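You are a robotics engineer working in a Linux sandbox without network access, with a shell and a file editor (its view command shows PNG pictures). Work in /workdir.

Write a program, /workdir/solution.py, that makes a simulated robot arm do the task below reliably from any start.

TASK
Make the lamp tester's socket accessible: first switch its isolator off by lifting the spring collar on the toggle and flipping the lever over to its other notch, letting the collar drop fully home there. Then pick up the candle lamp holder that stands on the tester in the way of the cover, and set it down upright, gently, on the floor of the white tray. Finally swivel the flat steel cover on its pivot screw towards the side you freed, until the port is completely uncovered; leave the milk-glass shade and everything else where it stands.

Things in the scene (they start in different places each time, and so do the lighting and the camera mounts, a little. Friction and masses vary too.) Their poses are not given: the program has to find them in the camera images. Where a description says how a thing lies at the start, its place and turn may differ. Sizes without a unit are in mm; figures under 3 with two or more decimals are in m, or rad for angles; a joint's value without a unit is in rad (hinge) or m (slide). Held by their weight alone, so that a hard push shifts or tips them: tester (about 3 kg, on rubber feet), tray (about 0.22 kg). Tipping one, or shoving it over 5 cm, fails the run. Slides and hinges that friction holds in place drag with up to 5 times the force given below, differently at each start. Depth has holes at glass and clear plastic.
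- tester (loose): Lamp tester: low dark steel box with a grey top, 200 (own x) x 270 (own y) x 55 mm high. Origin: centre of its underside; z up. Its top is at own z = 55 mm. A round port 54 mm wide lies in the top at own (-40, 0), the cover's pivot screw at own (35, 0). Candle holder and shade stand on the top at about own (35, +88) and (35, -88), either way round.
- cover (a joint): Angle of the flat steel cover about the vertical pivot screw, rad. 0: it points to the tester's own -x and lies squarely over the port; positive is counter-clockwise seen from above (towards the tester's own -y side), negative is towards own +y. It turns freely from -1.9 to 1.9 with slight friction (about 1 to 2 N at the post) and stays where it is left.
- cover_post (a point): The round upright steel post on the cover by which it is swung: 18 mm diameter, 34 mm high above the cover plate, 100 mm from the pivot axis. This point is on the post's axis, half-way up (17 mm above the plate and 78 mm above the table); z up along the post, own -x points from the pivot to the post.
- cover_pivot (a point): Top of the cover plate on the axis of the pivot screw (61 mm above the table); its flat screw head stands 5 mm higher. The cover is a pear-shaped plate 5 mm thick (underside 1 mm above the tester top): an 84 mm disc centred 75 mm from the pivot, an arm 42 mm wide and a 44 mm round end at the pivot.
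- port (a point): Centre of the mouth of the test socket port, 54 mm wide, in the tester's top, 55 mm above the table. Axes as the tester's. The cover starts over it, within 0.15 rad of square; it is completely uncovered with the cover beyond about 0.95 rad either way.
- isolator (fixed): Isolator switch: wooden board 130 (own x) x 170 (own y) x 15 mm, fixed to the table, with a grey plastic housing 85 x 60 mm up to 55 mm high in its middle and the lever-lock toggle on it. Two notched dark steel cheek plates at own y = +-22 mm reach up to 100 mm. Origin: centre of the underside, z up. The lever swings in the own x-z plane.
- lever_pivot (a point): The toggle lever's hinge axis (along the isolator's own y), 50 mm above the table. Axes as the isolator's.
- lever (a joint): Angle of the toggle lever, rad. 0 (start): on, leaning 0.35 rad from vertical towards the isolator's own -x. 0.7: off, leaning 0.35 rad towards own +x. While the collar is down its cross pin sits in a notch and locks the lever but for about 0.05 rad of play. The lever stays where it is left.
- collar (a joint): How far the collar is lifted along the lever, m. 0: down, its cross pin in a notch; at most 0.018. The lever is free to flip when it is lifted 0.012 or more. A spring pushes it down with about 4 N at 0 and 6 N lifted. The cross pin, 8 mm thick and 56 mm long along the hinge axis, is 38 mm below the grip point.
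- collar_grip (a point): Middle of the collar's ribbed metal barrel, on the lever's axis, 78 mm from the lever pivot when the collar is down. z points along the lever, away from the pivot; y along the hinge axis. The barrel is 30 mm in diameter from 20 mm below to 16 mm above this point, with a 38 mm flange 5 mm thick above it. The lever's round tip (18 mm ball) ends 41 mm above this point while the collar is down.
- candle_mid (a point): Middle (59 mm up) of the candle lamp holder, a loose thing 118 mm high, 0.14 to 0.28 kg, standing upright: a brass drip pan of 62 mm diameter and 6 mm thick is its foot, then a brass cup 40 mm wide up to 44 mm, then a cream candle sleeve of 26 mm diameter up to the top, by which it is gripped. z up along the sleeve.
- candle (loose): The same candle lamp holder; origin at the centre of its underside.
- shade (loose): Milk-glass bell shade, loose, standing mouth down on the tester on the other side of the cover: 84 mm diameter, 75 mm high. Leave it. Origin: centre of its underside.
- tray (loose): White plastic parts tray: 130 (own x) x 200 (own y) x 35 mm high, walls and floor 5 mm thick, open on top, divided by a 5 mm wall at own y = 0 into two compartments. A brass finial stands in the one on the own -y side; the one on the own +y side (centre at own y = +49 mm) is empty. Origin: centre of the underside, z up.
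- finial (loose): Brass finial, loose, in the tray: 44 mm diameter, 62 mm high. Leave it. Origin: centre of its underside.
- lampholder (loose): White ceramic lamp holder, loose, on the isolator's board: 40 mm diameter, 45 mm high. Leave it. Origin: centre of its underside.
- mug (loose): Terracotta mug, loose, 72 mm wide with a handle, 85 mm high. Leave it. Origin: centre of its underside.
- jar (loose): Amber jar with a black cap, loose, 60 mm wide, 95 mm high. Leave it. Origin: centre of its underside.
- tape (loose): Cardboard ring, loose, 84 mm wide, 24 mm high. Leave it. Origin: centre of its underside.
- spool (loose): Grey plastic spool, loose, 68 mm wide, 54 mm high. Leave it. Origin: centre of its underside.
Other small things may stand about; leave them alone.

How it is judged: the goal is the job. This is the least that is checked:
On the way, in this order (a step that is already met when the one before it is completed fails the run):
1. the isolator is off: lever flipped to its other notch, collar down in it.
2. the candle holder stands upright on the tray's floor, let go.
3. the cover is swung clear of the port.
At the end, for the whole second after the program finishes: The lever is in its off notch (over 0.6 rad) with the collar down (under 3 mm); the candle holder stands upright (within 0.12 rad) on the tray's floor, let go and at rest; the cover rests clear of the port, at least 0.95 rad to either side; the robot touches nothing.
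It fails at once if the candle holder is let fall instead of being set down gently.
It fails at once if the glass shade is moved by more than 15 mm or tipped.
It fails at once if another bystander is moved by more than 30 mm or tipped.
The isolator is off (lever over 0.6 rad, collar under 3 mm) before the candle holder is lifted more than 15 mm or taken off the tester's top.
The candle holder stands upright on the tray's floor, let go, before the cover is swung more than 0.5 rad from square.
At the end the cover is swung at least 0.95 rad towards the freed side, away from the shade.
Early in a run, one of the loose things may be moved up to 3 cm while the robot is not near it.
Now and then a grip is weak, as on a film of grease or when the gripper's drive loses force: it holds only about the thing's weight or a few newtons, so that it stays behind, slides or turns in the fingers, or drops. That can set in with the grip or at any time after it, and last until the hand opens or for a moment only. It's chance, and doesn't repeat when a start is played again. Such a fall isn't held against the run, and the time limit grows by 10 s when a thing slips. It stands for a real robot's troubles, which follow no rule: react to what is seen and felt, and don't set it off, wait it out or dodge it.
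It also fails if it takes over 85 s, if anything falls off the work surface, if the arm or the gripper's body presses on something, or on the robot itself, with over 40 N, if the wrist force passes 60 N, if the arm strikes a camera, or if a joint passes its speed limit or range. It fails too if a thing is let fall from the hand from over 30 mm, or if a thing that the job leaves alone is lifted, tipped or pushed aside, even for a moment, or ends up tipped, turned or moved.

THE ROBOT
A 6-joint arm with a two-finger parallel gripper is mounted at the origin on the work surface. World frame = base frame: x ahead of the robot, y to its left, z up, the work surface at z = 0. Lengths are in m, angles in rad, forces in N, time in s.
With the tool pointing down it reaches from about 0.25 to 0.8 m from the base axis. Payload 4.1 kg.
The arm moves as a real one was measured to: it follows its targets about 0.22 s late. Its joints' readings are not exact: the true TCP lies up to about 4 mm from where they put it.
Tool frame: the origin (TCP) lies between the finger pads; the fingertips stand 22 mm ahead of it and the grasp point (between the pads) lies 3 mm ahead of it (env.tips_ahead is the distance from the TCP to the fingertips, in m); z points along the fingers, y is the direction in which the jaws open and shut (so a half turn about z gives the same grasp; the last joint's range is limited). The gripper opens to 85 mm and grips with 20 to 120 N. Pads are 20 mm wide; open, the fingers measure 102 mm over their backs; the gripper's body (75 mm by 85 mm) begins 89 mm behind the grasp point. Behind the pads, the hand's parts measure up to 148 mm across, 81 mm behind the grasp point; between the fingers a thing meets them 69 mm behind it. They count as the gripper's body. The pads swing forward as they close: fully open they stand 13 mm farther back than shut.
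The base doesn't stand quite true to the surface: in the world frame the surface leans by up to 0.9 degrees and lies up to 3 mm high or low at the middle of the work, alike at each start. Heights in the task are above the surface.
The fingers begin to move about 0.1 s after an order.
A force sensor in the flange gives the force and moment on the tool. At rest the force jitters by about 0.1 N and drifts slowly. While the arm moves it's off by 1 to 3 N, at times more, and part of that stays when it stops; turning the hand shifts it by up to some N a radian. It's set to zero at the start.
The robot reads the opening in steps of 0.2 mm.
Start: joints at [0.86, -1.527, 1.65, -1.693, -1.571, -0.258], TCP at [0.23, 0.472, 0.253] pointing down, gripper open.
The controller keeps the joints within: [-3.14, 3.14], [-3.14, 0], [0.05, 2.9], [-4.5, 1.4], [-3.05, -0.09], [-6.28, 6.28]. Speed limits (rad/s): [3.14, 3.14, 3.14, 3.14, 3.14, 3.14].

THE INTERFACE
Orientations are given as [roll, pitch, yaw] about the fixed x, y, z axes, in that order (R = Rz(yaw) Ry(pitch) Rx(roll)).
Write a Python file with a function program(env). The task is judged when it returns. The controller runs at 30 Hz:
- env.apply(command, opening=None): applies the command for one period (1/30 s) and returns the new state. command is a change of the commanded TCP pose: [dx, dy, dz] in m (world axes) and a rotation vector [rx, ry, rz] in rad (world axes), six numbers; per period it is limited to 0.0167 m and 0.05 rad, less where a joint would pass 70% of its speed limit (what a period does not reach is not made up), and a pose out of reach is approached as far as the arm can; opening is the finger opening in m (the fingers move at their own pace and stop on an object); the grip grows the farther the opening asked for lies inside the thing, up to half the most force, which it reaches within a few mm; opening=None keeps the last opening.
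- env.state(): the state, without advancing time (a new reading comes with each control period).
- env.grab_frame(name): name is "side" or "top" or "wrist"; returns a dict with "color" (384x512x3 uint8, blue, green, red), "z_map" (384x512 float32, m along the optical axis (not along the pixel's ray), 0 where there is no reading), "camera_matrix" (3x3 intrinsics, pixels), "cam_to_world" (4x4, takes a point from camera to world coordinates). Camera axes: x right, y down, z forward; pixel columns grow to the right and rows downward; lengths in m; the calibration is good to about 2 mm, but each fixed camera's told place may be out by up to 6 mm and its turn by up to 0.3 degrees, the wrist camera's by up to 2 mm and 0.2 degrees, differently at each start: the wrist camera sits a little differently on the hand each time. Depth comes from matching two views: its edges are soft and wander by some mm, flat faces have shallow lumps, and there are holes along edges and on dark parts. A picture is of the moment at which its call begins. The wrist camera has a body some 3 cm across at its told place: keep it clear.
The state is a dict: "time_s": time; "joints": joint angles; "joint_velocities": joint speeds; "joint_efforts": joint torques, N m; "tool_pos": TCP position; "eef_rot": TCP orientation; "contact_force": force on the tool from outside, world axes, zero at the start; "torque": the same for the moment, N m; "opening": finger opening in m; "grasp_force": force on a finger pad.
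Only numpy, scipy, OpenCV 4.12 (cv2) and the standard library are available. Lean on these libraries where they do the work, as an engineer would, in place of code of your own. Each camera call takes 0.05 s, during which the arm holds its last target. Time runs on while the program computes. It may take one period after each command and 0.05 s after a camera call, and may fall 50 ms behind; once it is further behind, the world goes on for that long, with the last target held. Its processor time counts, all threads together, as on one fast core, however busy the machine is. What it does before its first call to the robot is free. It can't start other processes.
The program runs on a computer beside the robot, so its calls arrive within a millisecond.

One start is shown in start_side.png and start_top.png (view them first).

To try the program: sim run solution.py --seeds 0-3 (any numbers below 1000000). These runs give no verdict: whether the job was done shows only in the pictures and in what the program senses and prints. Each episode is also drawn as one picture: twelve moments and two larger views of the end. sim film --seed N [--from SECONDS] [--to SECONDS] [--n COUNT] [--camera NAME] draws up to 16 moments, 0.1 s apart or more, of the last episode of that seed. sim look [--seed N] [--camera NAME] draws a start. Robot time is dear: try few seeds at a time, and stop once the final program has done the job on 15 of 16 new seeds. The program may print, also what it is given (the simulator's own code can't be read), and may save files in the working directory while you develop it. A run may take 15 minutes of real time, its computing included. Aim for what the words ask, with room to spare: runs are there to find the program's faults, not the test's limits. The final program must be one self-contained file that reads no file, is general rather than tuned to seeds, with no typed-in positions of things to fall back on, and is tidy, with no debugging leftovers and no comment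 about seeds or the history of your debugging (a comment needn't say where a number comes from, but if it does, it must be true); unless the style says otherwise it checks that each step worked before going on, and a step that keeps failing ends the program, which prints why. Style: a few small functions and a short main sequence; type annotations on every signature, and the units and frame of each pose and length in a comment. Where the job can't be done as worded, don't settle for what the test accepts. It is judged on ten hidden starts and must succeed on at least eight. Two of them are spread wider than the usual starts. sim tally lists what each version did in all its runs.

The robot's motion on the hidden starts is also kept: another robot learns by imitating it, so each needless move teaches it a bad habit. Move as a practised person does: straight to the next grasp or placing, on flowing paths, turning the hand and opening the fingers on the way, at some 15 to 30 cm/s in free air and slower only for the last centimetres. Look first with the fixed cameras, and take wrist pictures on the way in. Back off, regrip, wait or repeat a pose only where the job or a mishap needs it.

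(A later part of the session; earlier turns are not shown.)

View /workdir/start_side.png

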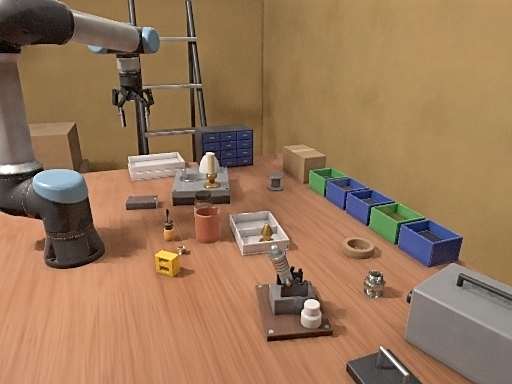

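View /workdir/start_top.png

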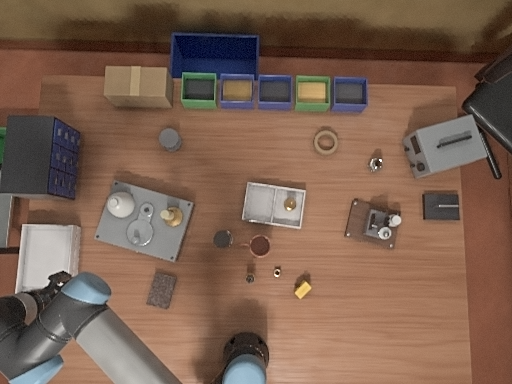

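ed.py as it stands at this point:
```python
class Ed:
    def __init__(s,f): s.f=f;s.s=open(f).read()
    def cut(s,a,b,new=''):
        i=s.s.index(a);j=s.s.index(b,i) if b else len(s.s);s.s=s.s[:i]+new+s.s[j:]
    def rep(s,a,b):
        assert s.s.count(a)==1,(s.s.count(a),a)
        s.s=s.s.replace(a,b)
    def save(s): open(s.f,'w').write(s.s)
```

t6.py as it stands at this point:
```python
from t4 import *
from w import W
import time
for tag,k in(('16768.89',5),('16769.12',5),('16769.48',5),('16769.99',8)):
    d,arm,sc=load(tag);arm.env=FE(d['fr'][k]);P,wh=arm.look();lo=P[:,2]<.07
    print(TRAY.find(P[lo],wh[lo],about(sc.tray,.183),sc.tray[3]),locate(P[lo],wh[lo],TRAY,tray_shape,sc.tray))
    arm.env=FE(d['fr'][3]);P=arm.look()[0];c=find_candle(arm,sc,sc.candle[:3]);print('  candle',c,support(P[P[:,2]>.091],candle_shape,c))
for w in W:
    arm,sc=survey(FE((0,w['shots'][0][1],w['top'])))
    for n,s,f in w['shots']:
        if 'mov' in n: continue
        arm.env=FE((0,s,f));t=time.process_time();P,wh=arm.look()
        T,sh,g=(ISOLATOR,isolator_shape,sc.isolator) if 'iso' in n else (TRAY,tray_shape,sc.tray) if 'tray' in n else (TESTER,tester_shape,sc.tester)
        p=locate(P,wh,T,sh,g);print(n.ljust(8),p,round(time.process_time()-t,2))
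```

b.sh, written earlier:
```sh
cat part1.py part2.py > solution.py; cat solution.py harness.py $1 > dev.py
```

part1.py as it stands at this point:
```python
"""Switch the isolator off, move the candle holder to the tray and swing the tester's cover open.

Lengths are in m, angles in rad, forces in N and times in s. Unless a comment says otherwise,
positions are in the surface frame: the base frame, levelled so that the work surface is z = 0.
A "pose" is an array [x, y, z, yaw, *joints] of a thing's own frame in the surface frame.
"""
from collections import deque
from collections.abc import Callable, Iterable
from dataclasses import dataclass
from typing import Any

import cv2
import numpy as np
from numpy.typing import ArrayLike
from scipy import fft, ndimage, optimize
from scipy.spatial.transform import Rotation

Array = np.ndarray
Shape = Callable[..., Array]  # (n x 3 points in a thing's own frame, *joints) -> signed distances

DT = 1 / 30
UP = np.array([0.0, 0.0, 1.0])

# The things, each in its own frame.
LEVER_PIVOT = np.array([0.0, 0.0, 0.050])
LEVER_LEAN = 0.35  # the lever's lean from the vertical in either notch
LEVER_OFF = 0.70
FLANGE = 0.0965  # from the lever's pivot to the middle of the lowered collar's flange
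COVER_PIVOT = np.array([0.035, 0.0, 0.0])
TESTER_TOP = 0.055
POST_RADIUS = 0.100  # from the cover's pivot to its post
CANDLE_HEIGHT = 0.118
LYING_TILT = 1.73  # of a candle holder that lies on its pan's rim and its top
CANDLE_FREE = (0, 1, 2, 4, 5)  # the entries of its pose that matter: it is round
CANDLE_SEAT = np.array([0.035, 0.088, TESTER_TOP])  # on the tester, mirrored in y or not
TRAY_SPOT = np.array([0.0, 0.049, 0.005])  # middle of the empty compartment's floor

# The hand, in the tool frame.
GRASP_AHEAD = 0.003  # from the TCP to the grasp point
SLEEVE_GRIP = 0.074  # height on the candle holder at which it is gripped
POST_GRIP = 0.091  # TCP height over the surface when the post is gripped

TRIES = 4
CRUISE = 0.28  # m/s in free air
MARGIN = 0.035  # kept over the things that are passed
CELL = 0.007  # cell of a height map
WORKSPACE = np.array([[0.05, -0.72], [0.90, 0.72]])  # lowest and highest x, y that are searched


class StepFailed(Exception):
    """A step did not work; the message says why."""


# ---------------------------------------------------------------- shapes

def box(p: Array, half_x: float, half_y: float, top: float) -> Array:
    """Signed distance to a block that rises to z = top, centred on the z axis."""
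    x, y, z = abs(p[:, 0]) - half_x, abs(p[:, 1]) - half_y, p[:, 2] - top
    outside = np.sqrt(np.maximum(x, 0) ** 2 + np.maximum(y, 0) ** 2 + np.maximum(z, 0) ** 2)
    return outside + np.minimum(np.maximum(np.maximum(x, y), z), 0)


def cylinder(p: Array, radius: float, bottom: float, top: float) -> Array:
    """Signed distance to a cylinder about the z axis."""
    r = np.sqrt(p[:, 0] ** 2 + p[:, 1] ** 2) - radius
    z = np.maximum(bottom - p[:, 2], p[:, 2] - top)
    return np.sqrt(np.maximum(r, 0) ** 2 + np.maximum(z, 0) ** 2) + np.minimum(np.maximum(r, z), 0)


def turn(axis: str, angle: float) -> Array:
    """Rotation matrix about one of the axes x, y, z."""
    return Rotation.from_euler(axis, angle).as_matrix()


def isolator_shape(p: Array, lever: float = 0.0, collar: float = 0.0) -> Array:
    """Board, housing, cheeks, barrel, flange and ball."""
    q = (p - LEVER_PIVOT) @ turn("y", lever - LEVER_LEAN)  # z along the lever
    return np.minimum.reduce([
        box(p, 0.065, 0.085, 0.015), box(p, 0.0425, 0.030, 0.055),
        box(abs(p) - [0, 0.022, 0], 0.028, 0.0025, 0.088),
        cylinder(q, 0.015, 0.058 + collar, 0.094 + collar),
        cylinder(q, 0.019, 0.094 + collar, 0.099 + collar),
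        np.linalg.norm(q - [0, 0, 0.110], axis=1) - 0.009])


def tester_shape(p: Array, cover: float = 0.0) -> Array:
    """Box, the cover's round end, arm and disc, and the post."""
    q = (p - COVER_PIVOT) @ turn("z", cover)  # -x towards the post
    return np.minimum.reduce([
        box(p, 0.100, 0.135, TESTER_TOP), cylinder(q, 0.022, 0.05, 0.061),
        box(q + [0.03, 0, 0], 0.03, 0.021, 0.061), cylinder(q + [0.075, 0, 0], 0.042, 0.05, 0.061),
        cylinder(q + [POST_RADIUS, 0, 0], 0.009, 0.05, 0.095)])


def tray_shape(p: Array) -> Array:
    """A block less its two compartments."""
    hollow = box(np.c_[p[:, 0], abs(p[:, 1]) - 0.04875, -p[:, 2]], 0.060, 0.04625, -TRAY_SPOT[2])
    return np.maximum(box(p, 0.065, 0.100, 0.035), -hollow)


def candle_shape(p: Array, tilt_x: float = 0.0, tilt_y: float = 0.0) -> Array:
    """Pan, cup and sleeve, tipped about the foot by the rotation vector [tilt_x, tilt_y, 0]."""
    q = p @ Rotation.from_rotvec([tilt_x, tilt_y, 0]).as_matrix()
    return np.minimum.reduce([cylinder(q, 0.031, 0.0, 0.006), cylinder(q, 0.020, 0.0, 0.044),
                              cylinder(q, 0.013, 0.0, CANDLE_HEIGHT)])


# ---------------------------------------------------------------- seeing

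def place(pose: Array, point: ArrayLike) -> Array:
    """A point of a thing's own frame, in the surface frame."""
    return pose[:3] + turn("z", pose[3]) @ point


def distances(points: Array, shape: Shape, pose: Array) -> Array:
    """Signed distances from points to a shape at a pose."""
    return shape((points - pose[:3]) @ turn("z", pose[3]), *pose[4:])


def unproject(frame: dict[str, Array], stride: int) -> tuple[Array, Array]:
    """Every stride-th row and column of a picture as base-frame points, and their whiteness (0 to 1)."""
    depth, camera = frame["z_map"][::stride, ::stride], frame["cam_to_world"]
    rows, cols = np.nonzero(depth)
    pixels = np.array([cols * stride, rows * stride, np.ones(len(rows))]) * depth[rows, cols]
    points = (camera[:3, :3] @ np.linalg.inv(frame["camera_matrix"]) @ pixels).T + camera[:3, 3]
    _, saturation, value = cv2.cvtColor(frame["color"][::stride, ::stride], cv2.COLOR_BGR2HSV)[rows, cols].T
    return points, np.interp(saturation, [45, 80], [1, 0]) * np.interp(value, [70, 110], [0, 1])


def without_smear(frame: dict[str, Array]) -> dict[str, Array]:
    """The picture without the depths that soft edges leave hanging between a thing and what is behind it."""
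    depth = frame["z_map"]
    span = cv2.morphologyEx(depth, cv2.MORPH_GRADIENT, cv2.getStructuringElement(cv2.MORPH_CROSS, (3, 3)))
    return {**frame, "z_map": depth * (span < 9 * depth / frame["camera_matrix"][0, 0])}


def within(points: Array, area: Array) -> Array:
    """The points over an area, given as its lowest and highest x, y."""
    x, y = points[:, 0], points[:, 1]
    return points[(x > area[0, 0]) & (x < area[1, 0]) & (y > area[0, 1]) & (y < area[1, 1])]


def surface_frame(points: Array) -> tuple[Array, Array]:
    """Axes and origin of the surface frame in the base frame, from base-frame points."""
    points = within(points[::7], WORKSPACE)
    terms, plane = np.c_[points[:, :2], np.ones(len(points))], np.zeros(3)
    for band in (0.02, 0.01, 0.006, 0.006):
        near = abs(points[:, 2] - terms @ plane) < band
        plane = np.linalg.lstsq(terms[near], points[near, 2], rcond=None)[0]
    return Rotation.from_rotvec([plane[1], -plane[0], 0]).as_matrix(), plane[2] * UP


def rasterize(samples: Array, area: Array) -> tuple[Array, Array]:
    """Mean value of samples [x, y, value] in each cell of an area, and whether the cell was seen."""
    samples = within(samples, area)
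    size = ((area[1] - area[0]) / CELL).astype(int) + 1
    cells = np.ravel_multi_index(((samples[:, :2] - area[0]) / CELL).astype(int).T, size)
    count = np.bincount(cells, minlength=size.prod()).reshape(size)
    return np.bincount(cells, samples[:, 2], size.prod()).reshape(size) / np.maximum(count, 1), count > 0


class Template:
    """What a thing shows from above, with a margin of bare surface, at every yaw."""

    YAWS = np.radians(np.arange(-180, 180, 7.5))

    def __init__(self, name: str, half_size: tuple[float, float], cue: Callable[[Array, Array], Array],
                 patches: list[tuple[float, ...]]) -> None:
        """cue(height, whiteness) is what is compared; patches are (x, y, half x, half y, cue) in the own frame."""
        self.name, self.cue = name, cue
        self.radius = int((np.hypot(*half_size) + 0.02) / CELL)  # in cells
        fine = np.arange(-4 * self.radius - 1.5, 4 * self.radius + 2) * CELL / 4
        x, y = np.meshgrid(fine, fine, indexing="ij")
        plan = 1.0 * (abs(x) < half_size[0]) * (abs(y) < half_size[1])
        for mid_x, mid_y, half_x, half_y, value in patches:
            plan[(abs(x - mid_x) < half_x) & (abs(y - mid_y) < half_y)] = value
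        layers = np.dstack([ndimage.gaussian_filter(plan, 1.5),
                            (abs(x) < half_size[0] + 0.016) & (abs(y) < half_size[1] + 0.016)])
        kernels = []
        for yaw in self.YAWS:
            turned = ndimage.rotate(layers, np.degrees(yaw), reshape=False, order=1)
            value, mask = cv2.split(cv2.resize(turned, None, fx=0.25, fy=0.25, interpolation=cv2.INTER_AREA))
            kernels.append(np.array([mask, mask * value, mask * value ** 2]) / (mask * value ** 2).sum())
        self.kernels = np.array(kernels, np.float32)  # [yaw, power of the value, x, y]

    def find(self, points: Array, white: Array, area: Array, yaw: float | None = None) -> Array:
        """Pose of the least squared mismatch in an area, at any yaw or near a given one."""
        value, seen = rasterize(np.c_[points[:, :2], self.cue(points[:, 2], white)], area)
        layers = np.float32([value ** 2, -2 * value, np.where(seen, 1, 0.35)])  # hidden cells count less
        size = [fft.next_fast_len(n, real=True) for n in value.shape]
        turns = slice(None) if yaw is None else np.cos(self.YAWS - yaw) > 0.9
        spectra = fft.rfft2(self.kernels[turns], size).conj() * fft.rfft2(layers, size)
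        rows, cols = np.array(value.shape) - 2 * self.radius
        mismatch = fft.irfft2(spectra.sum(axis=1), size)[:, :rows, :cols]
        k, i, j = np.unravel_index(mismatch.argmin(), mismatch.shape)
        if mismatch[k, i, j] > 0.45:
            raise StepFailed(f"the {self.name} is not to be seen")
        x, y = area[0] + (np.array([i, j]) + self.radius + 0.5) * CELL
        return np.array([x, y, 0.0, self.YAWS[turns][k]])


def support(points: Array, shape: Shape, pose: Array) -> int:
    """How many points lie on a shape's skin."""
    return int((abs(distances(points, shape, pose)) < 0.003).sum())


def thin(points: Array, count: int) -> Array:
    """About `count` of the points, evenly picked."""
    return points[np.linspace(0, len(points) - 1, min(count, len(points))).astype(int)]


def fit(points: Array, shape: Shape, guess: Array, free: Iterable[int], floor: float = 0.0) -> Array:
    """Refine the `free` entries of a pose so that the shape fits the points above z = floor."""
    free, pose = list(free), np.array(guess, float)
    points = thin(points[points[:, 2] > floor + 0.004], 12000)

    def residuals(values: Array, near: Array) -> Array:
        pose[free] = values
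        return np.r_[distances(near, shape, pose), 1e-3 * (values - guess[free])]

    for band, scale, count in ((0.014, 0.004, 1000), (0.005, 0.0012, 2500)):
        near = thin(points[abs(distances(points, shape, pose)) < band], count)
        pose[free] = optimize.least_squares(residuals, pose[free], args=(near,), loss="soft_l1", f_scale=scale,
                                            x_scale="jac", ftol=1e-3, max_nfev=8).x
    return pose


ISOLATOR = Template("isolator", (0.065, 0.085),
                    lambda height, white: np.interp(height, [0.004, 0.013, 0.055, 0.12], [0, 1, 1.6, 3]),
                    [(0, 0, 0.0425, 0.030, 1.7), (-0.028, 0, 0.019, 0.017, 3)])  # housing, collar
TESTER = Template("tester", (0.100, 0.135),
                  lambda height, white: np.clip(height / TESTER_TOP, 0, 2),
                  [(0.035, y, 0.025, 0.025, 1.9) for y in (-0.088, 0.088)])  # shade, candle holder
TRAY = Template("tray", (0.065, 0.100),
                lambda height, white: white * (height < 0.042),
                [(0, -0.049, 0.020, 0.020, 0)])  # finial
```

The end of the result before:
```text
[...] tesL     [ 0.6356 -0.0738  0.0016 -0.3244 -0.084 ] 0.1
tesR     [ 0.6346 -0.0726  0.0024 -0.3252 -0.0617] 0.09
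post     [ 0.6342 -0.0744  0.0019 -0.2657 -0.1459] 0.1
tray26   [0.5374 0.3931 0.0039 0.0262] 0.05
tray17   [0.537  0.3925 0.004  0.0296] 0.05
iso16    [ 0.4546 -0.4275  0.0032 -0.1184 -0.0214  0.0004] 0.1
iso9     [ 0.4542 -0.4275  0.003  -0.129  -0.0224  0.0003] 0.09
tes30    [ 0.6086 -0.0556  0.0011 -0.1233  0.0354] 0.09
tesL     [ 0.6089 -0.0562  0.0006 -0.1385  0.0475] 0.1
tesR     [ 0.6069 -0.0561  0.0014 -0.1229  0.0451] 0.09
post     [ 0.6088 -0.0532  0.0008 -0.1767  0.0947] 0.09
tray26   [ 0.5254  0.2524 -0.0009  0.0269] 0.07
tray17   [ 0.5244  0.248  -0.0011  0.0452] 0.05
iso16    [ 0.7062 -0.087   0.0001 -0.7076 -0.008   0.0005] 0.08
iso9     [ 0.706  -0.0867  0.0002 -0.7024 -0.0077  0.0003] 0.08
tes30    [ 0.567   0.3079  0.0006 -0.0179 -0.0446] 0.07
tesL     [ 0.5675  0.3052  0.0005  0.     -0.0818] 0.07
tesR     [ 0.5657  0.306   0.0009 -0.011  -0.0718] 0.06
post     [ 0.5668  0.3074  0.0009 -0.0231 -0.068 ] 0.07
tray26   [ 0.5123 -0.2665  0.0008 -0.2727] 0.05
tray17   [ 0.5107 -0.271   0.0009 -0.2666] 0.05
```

```bash
cd /workdir; python3 - <<'E'
from ed import Ed
e=Ed('part1.py')
e.cut('    def residuals','    return pose\n','''    def residuals(values: Array, near: Array, inside_weight: float) -> Array:
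        pose[free] = values
        gaps = distances(near, shape, pose)
        return np.r_[np.maximum(gaps, gaps * inside_weight), 1e-3 * (values - guess[free])]

    # The rough pass lets points sink in, so that those on a thin wall do not stick to its wrong face.
    for band, scale, count, inside_weight in ((0.014, 0.004, 1200, 0.3), (0.005, 0.0012, 2500, 1.0)):
        near = thin(points[abs(distances(points, shape, pose)) < band], count)
        pose[free] = optimize.least_squares(residuals, pose[free], args=(near, inside_weight), loss="soft_l1",
                                            f_scale=scale, x_scale="jac", ftol=1e-3, max_nfev=8).x
''')
e.save()
E
sh b.sh; python3 t6.py > a.txt; sed -i 's/span < 9 \*/span < 14 */' part1.py; sh b.sh; python3 t6.py > b.txt; paste a.txt b.txt | expand -t 75
```

```text
[ 0.511  -0.273   0.     -0.2618] [ 0.5126 -0.2663  0.0007 -0.2711]        [ 0.511  -0.273   0.     -0.2618] [ 0.5115 -0.2709  0.0007 -0.2721]
  candle [0.5762 0.2207 0.0564 0.     0.0062 0.0088] 421                     candle [0.5761 0.2207 0.0564 0.     0.0056 0.0107] 484
[ 0.497   0.406   0.     -0.3927] [ 0.4981  0.4044 -0.001  -0.3823]        [ 0.497   0.406   0.     -0.3927] [ 0.4978  0.4042 -0.0009 -0.3802]
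  candle [ 0.366  -0.4442  0.0548  0.     -0.0064 -0.0129] 562               candle [ 0.3659 -0.4443  0.0548  0.     -0.004  -0.0114] 674
[0.525 0.245 0.    0.   ] [ 0.5245  0.2474 -0.001   0.0438]                [0.525 0.245 0.    0.   ] [ 0.5244  0.2474 -0.001   0.0446]
  candle [ 0.66    0.0238  0.0561  0.     -0.007  -0.0114] 557               candle [ 0.66    0.0239  0.0561  0.     -0.0047 -0.0107] 655
[0.539 0.392 0.    0.   ] [0.5372 0.392  0.0037 0.0251]                    [0.539 0.392 0.    0.   ] [0.5368 0.392  0.0037 0.0308]
  candle [ 0.6968 -0.0065  0.0575  0.      0.005  -0.0185] 549               candle [ 0.6966 -0.0065  0.0575  0.      0.008  -0.0177] 667
iso16    [ 0.5279 -0.0055 -0.0006  0.0051 -0.0084  0.0002] 0.12            iso16    [ 0.5279 -0.0051 -0.0006  0.0013 -0.0125  0.0001] 0.08
iso9     [ 0.5278 -0.006  -0.0008  0.0019 -0.02   -0.    ] 0.13            iso9     [ 0.5281 -0.006  -0.0008  0.0093 -0.0228  0.0001] 0.08
tes30    [ 0.4012 -0.3609 -0.0001 -0.8068  0.0859] 0.13                    tes30    [ 0.3993 -0.3634 -0.0001 -0.7503  0.0128] 0.08
tesL     [ 0.4009 -0.3619 -0.0008 -0.8018  0.0782] 0.12                    tesL     [ 0.4002 -0.3627 -0.0008 -0.7982  0.0582] 0.07
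tesR     [ 0.3986 -0.3607  0.0002 -0.7899  0.069 ] 0.12                    tesR     [ 0.3982 -0.3617  0.0002 -0.79    0.0579] 0.08
post     [ 0.4016 -0.3614 -0.0004 -0.777   0.0601] 0.13                    post     [ 0.4006 -0.361  -0.0004 -0.7771  0.048 ] 0.08
tray26   [ 0.4982  0.4051 -0.001  -0.3887] 0.07                            tray26   [ 0.4982  0.4048 -0.001  -0.3865] 0.04
tray17   [ 0.4981  0.4041 -0.0009 -0.3833] 0.06                            tray17   [ 0.4981  0.4041 -0.0008 -0.3816] 0.06
iso16    [ 0.4184 -0.4309  0.0012 -0.8193 -0.0121 -0.0001] 0.14            iso16    [ 0.4184 -0.4308  0.0012 -0.813  -0.0142  0.0047] 0.15
iso9     [ 0.4169 -0.4313  0.0009 -0.8207 -0.0147 -0.0004] 0.12            iso9     [ 0.4171 -0.4311  0.0009 -0.8166 -0.0138 -0.0003] 0.13
tes30    [ 0.6358 -0.0724  0.0023 -0.329  -0.0682] 0.12                    tes30    [ 0.636  -0.0726  0.0023 -0.3312 -0.0714] 0.14
tesL     [ 0.6357 -0.0743  0.0017 -0.3264 -0.0918] 0.12                    tesL     [ 0.6358 -0.0736  0.0016 -0.3212 -0.0852] 0.11
tesR     [ 0.6356 -0.0734  0.0024 -0.3029 -0.0828] 0.12                    tesR     [ 0.6353 -0.0735  0.0024 -0.3003 -0.0888] 0.12
post     [ 0.6347 -0.0751  0.0019 -0.2672 -0.1499] 0.11                    post     [ 0.635  -0.0746  0.0019 -0.2764 -0.1328] 0.13
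tray26   [0.5374 0.3932 0.0039 0.0254] 0.07                                tray26   [0.5373 0.3929 0.0039 0.0268] 0.07
tray17   [0.537  0.3925 0.0041 0.0301] 0.07                                tray17   [0.5369 0.3924 0.0041 0.031 ] 0.07
iso16    [ 0.4546 -0.4272  0.0032 -0.1192 -0.0217  0.0003] 0.08            iso16    [ 0.4545 -0.4267  0.0032 -0.1219 -0.0202  0.0052] 0.12
iso9     [ 0.454  -0.4275  0.003  -0.1285 -0.0197  0.0002] 0.08            iso9     [ 0.4541 -0.4272  0.003  -0.1237 -0.021   0.005 ] 0.12
tes30    [ 0.6088 -0.0554  0.0011 -0.1271  0.0454] 0.08                    tes30    [ 0.609  -0.0547  0.0011 -0.1446  0.0628] 0.09
tesL     [ 0.6096 -0.056   0.0006 -0.1339  0.0567] 0.09                    tesL     [ 0.6095 -0.055   0.0006 -0.1499  0.0793] 0.13
tesR     [ 0.6072 -0.0558  0.0014 -0.1261  0.0486] 0.08                    tesR     [ 0.6076 -0.0547  0.0014 -0.1375  0.0693] 0.08
post     [ 0.6085 -0.0542  0.0009 -0.1291  0.059 ] 0.08                    post     [ 0.6093 -0.0538  0.0009 -0.1505  0.0737] 0.09
tray26   [ 0.5246  0.2483 -0.0009  0.0405] 0.05                            tray26   [ 0.5246  0.2482 -0.0009  0.0396] 0.06
tray17   [ 0.5244  0.248  -0.0011  0.0455] 0.05                            tray17   [ 0.5245  0.2479 -0.0011  0.0452] 0.05
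iso16    [ 0.7062 -0.0872  0.0001 -0.7073 -0.0101  0.0005] 0.09            iso16    [ 0.7062 -0.0871  0.0001 -0.7047 -0.0116  0.0006] 0.09
iso9     [ 0.7056 -0.087   0.0002 -0.7035 -0.0075  0.0002] 0.09            iso9     [ 0.7061 -0.0869  0.0002 -0.7007 -0.0084  0.0004] 0.09
tes30    [ 0.5669  0.3066  0.0007 -0.0094 -0.0619] 0.08                    tes30    [ 0.5667  0.3065  0.0007  0.0008 -0.0783] 0.07
tesL     [ 0.5671  0.3044  0.0005  0.0006 -0.0963] 0.08                    tesL     [ 0.5673  0.3055  0.0006 -0.0065 -0.0822] 0.08
tesR     [ 0.5662  0.3066  0.0009 -0.0137 -0.0676] 0.09                    tesR     [ 0.5655  0.3061  0.001   0.0007 -0.074 ] 0.09
post     [ 0.5666  0.3075  0.0009 -0.0188 -0.0665] 0.09                    post     [ 0.5669  0.307   0.0009 -0.0159 -0.0793] 0.11
tray26   [ 0.5111 -0.2704  0.0007 -0.2693] 0.07                            tray26   [ 0.5112 -0.2706  0.0008 -0.2709] 0.05
tray17   [ 0.5106 -0.271   0.0009 -0.2657] 0.06                            tray17   [ 0.5107 -0.2709  0.0009 -0.266 ] 0.06
```

```bash
cd /workdir; python3 - <<'E'
from ed import Ed
e=Ed('part1.py')
e.cut('    def residuals','    return pose\n','''    def residuals(values: Array, near: Array) -> Array:
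        pose[free] = values
        return np.r_[distances(near, shape, pose), 1e-3 * (values - guess[free])]

    for band, scale, count in ((0.014, 0.004, 1200), (0.005, 0.0012, 2500)):
        near = thin(points[abs(distances(points, shape, pose)) < band], count)
        pose[free] = optimize.least_squares(residuals, pose[free], args=(near,), loss="soft_l1", f_scale=scale,
                                            x_scale="jac", ftol=3e-4, max_nfev=10).x
''')
e.rep("0.019, 0.094 + collar","0.019, 0.088 + collar")
e.rep("0.031, 0.0, 0.006","0.031, -0.006, 0.006")
e.rep("# ---------------------------------------------------------------- shapes\n","""# ---------------------------------------------------------------- shapes
# Thin plates are drawn thicker on their hidden underside, so that a fit cannot take it for their top.
""")
e.save()
E
sh b.sh; python3 t6.py | grep -v tes; sim run dev.py --seeds 2,0,4,5 || sim run dev.py --seeds 2-5
```

```text
[ 0.511  -0.273   0.     -0.2618] [ 0.5126 -0.2663  0.0007 -0.2709]
  candle [0.5761 0.2207 0.0564 0.     0.0056 0.0107] 484
[ 0.497   0.406   0.     -0.3927] [ 0.4978  0.4043 -0.0009 -0.3795]
  candle [ 0.3659 -0.4443  0.0548  0.     -0.004  -0.0114] 674
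[0.525 0.245 0.    0.   ] [ 0.5244  0.2475 -0.001   0.045 ]
  candle [ 0.6601  0.0239  0.0561  0.     -0.0053 -0.0105] 655
[0.539 0.392 0.    0.   ] [0.5367 0.392  0.0037 0.032 ]
  candle [ 0.6966 -0.0065  0.0575  0.      0.0081 -0.0178] 667
iso16    [ 0.528  -0.0051 -0.0006  0.0062 -0.0135  0.0002] 0.14
iso9     [ 0.528  -0.006  -0.0008  0.0074 -0.0218  0.0001] 0.15
post     [ 0.4006 -0.3615 -0.0005 -0.7708  0.0459] 0.12
tray26   [ 0.4981  0.4048 -0.001  -0.3871] 0.07
tray17   [ 0.4981  0.404  -0.0009 -0.3826] 0.07
iso16    [ 0.4185 -0.4305  0.0012 -0.813  -0.0107 -0.0003] 0.13
iso9     [ 0.4173 -0.431   0.0009 -0.8216 -0.0134 -0.0003] 0.14
post     [ 0.6353 -0.0731  0.0018 -0.2833 -0.1139] 0.13
tray26   [0.5372 0.3929 0.0039 0.0307] 0.08
tray17   [0.537  0.3924 0.0041 0.0305] 0.08
iso16    [ 0.4544 -0.427   0.0032 -0.1206 -0.0215  0.0002] 0.12
iso9     [ 0.4541 -0.4271  0.003  -0.1219 -0.0247  0.0003] 0.12
post     [ 0.6088 -0.0535  0.0008 -0.1612  0.0803] 0.14
tray26   [ 0.5246  0.2481 -0.0009  0.0399] 0.09
tray17   [ 0.5244  0.2479 -0.0011  0.0455] 0.09
iso16    [ 0.7063 -0.087   0.0001 -0.7047 -0.0105  0.0005] 0.15
iso9     [ 0.7063 -0.0867  0.0002 -0.6997 -0.0119  0.0004] 0.15
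post     [ 0.5667  0.3063  0.0009  0.0053 -0.0941] 0.12
tray26   [ 0.5112 -0.2705  0.0008 -0.2688] 0.07
tray17   [ 0.5106 -0.271   0.0009 -0.2658] 0.07
seed 2: ran (22.88 s, 0.1 s of it while the program computed)
  peaks (forces smoothed over 0.04 s; joint_speed as a share of its limit): {'wrist_N': 17.51, 'joint_speed': 0.4}
  printed:
    log 17105.38
    done
    fit 3.4-3.4 [ 0.7062 -0.0857  0.0004 -0.6906 -0.0078  0.0001] 
    close_on 4.3-4.9 True F9 op36.2 g22
    guide 4.9-7.1 True F11 op36.2 g22
    fit 7.7-7.7 [ 0.7062 -0.0857  0.0004 -0.6906  0.6939  0.0002] 
    fit 9.2-9.2 [0.576  0.2203 0.0565 0.     0.0054 0.0084] 
    close_on 10.0-10.6 True F4 op25.4 g20
    fit 11.0-11.0 [0.5772 0.2196 0.076  0.     0.002  0.0007] 
    fit 12.9-12.9 [ 0.533  -0.1916  0.1074  0.     -0.0009 -0.0001] 
    fit 12.9-12.9 [ 0.5126 -0.2662  0.0007 -0.2719] 
    set_down 12.9-14.2 None F18 op25.2 g22
    fit 15.0-15.0 [ 0.5269 -0.2191  0.006   0.     -0.0017 -0.0083] 
    fit 17.0-17.0 [ 0.5661  0.3075  0.0009 -0.0011 -0.0759] 
    fit 17.0-17.0 [ 0.566   0.3072  0.0009 -0.0011 -0.0806] 
    close_on 17.9-18.4 True F6 op17.4 g8
    guide 18.4-20.5 True F17 op17.4 g8
    fit 21.2-21.2 [ 0.566   0.3072  0.0009 -0.0011  1.2864] 
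seed 0: ran (26.13 s, 0.12 s of it while the program computed)
  peaks (forces smoothed over 0.04 s; joint_speed as a share of its limit): {'wrist_N': 19.72, 'joint_speed': 0.38}
  printed:
    log 17105.40
    done
    fit 2.8-2.8 [ 0.5276 -0.0045 -0.0009 -0.001  -0.0181 -0.0002] 
    close_on 3.7-4.2 True F17 op36.2 g22
    guide 4.2-6.5 True F14 op36.2 g21
    fit 7.1-7.1 [ 0.5276 -0.0045 -0.0009 -0.001   0.6857 -0.0009] 
    fit 9.0-9.0 [ 0.3658 -0.4446  0.0548  0.     -0.0048 -0.0122] 
    close_on 9.8-10.4 True F4 op25.4 g20
    fit 10.8-10.8 [ 0.3644 -0.4441  0.0748  0.     -0.0026 -0.0062] 
    fit 15.2-15.2 [ 0.5204  0.4458  0.1286  0.     -0.0004 -0.0008] 
    fit 15.2-15.2 [ 0.4977  0.4043 -0.001  -0.3825] 
    set_down 15.2-16.6 None F13 op25.2 g21
    fit 17.3-17.3 [ 0.5169  0.4499  0.0038  0.      0.0049 -0.0094] 
    fit 20.4-20.4 [ 0.4007 -0.362  -0.0009 -0.7675  0.039 ] 
    fit 20.4-20.4 [ 0.3998 -0.3612 -0.0009 -0.7675  0.0403] 
    close_on 21.2-21.8 True F7 op17.4 g8
    guide 21.8-23.8 True F22 op17.4 g8
    fit 24.4-24.4 [ 0.3998 -0.3612 -0.0009 -0.7675  1.2772] 
seed 4: ran (22.43 s, 0.05 s of it while the program computed)
  peaks (forces smoothed over 0.04 s; joint_speed as a share of its limit): {'wrist_N': 18.36, 'joint_speed': 0.39}
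  printed:
    log 17105.26
    done
    fit 2.9-2.9 [ 0.7023 -0.0978  0.0125 -0.5871 -0.0168 -0.0009] 
    close_on 3.6-4.1 True F25 op36.2 g22
    guide 4.1-6.3 True F18 op36.2 g22
    fit 7.0-7.0 [ 0.7023 -0.0978  0.0125 -0.5871  0.697  -0.0013] 
    fit 8.5-8.5 [ 0.5453  0.2155  0.0666  0.     -0.0066 -0.0374] 
    close_on 9.2-9.8 True F5 op25.4 g20
    fit 10.2-10.2 [ 0.5434  0.2161  0.0855  0.      0.004  -0.0092] 
    fit 12.5-12.5 [ 0.505  -0.2636  0.1075  0.      0.0016 -0.0015] 
    fit 12.5-12.5 [ 0.5104 -0.3374  0.0111 -0.0009] 
    set_down 12.5-13.8 None F16 op25.2 g21
    fit 14.6-14.6 [ 0.511  -0.2883  0.0156  0.      0.0029 -0.0118] 
    fit 16.9-16.9 [0.4986 0.3076 0.0114 0.0463 0.1564] 
    fit 16.9-16.9 [0.4986 0.3073 0.0114 0.0463 0.1541] 
    close_on 17.6-18.2 True F8 op17.4 g8
    guide 18.2-20.1 True F19 op17.4 g7
    fit 20.8-20.8 [0.4986 0.3073 0.0114 0.0463 1.2839] 
seed 5: ran (26.05 s, 0.15 s of it while the program computed)
  peaks (forces smoothed over 0.04 s; joint_speed as a share of its limit): {'wrist_N': 18.3, 'joint_speed': 0.35}
  printed:
    log 17104.79
    done
    fit 2.2-2.2 [ 0.5633  0.3982  0.0055 -0.5383 -0.0039 -0.0002] 
    close_on 3.1-3.6 True F18 op36.2 g23
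    guide 3.6-5.8 True F13 op36.2 g22
    fit 6.5-6.5 [ 0.5633  0.3982  0.0055 -0.5383  0.7007  0.0003] 
    fit 9.7-9.7 [ 0.5525 -0.4626  0.0581  0.     -0.0305 -0.041 ] 
    close_on 10.5-11.1 False F2 op24.9 g0
    fit 11.8-11.8 [ 0.5272 -0.472   0.0617  0.      0.0003 -0.0079] 
    close_on 12.6-13.2 True F2 op25.4 g20
    fit 13.6-13.6 [ 0.5266 -0.4724  0.0818  0.      0.0019 -0.0054] 
    fit 16.3-16.3 [0.5496 0.0659 0.1225 0.     0.0001 0.0013] 
    fit 16.3-16.3 [ 0.5403  0.03    0.0053 -0.2013] 
    set_down 16.3-17.6 None F22 op25.2 g22
    fit 18.3-18.3 [ 0.5514  0.0781  0.0104  0.      0.004  -0.0083] 
    fit 20.2-20.2 [ 0.492  -0.384   0.0059 -0.0047 -0.0918] 
    fit 20.2-20.2 [ 0.491  -0.3837  0.0059 -0.0047 -0.0911] 
    close_on 21.0-21.6 True F8 op17.4 g8
    guide 21.6-23.7 True F18 op17.4 g8
    fit 24.4-24.4 [ 0.491  -0.3837  0.0059 -0.0047  1.2882] 
seed 0 drawn, picture: /workdir/pics/film_38_0.png
seed 2 drawn, picture: /workdir/pics/film_38_2.png
seed 4 drawn, picture: /workdir/pics/film_38_4.png
seed 5 drawn, picture: /workdir/pics/film_38_5.png
4 run
```

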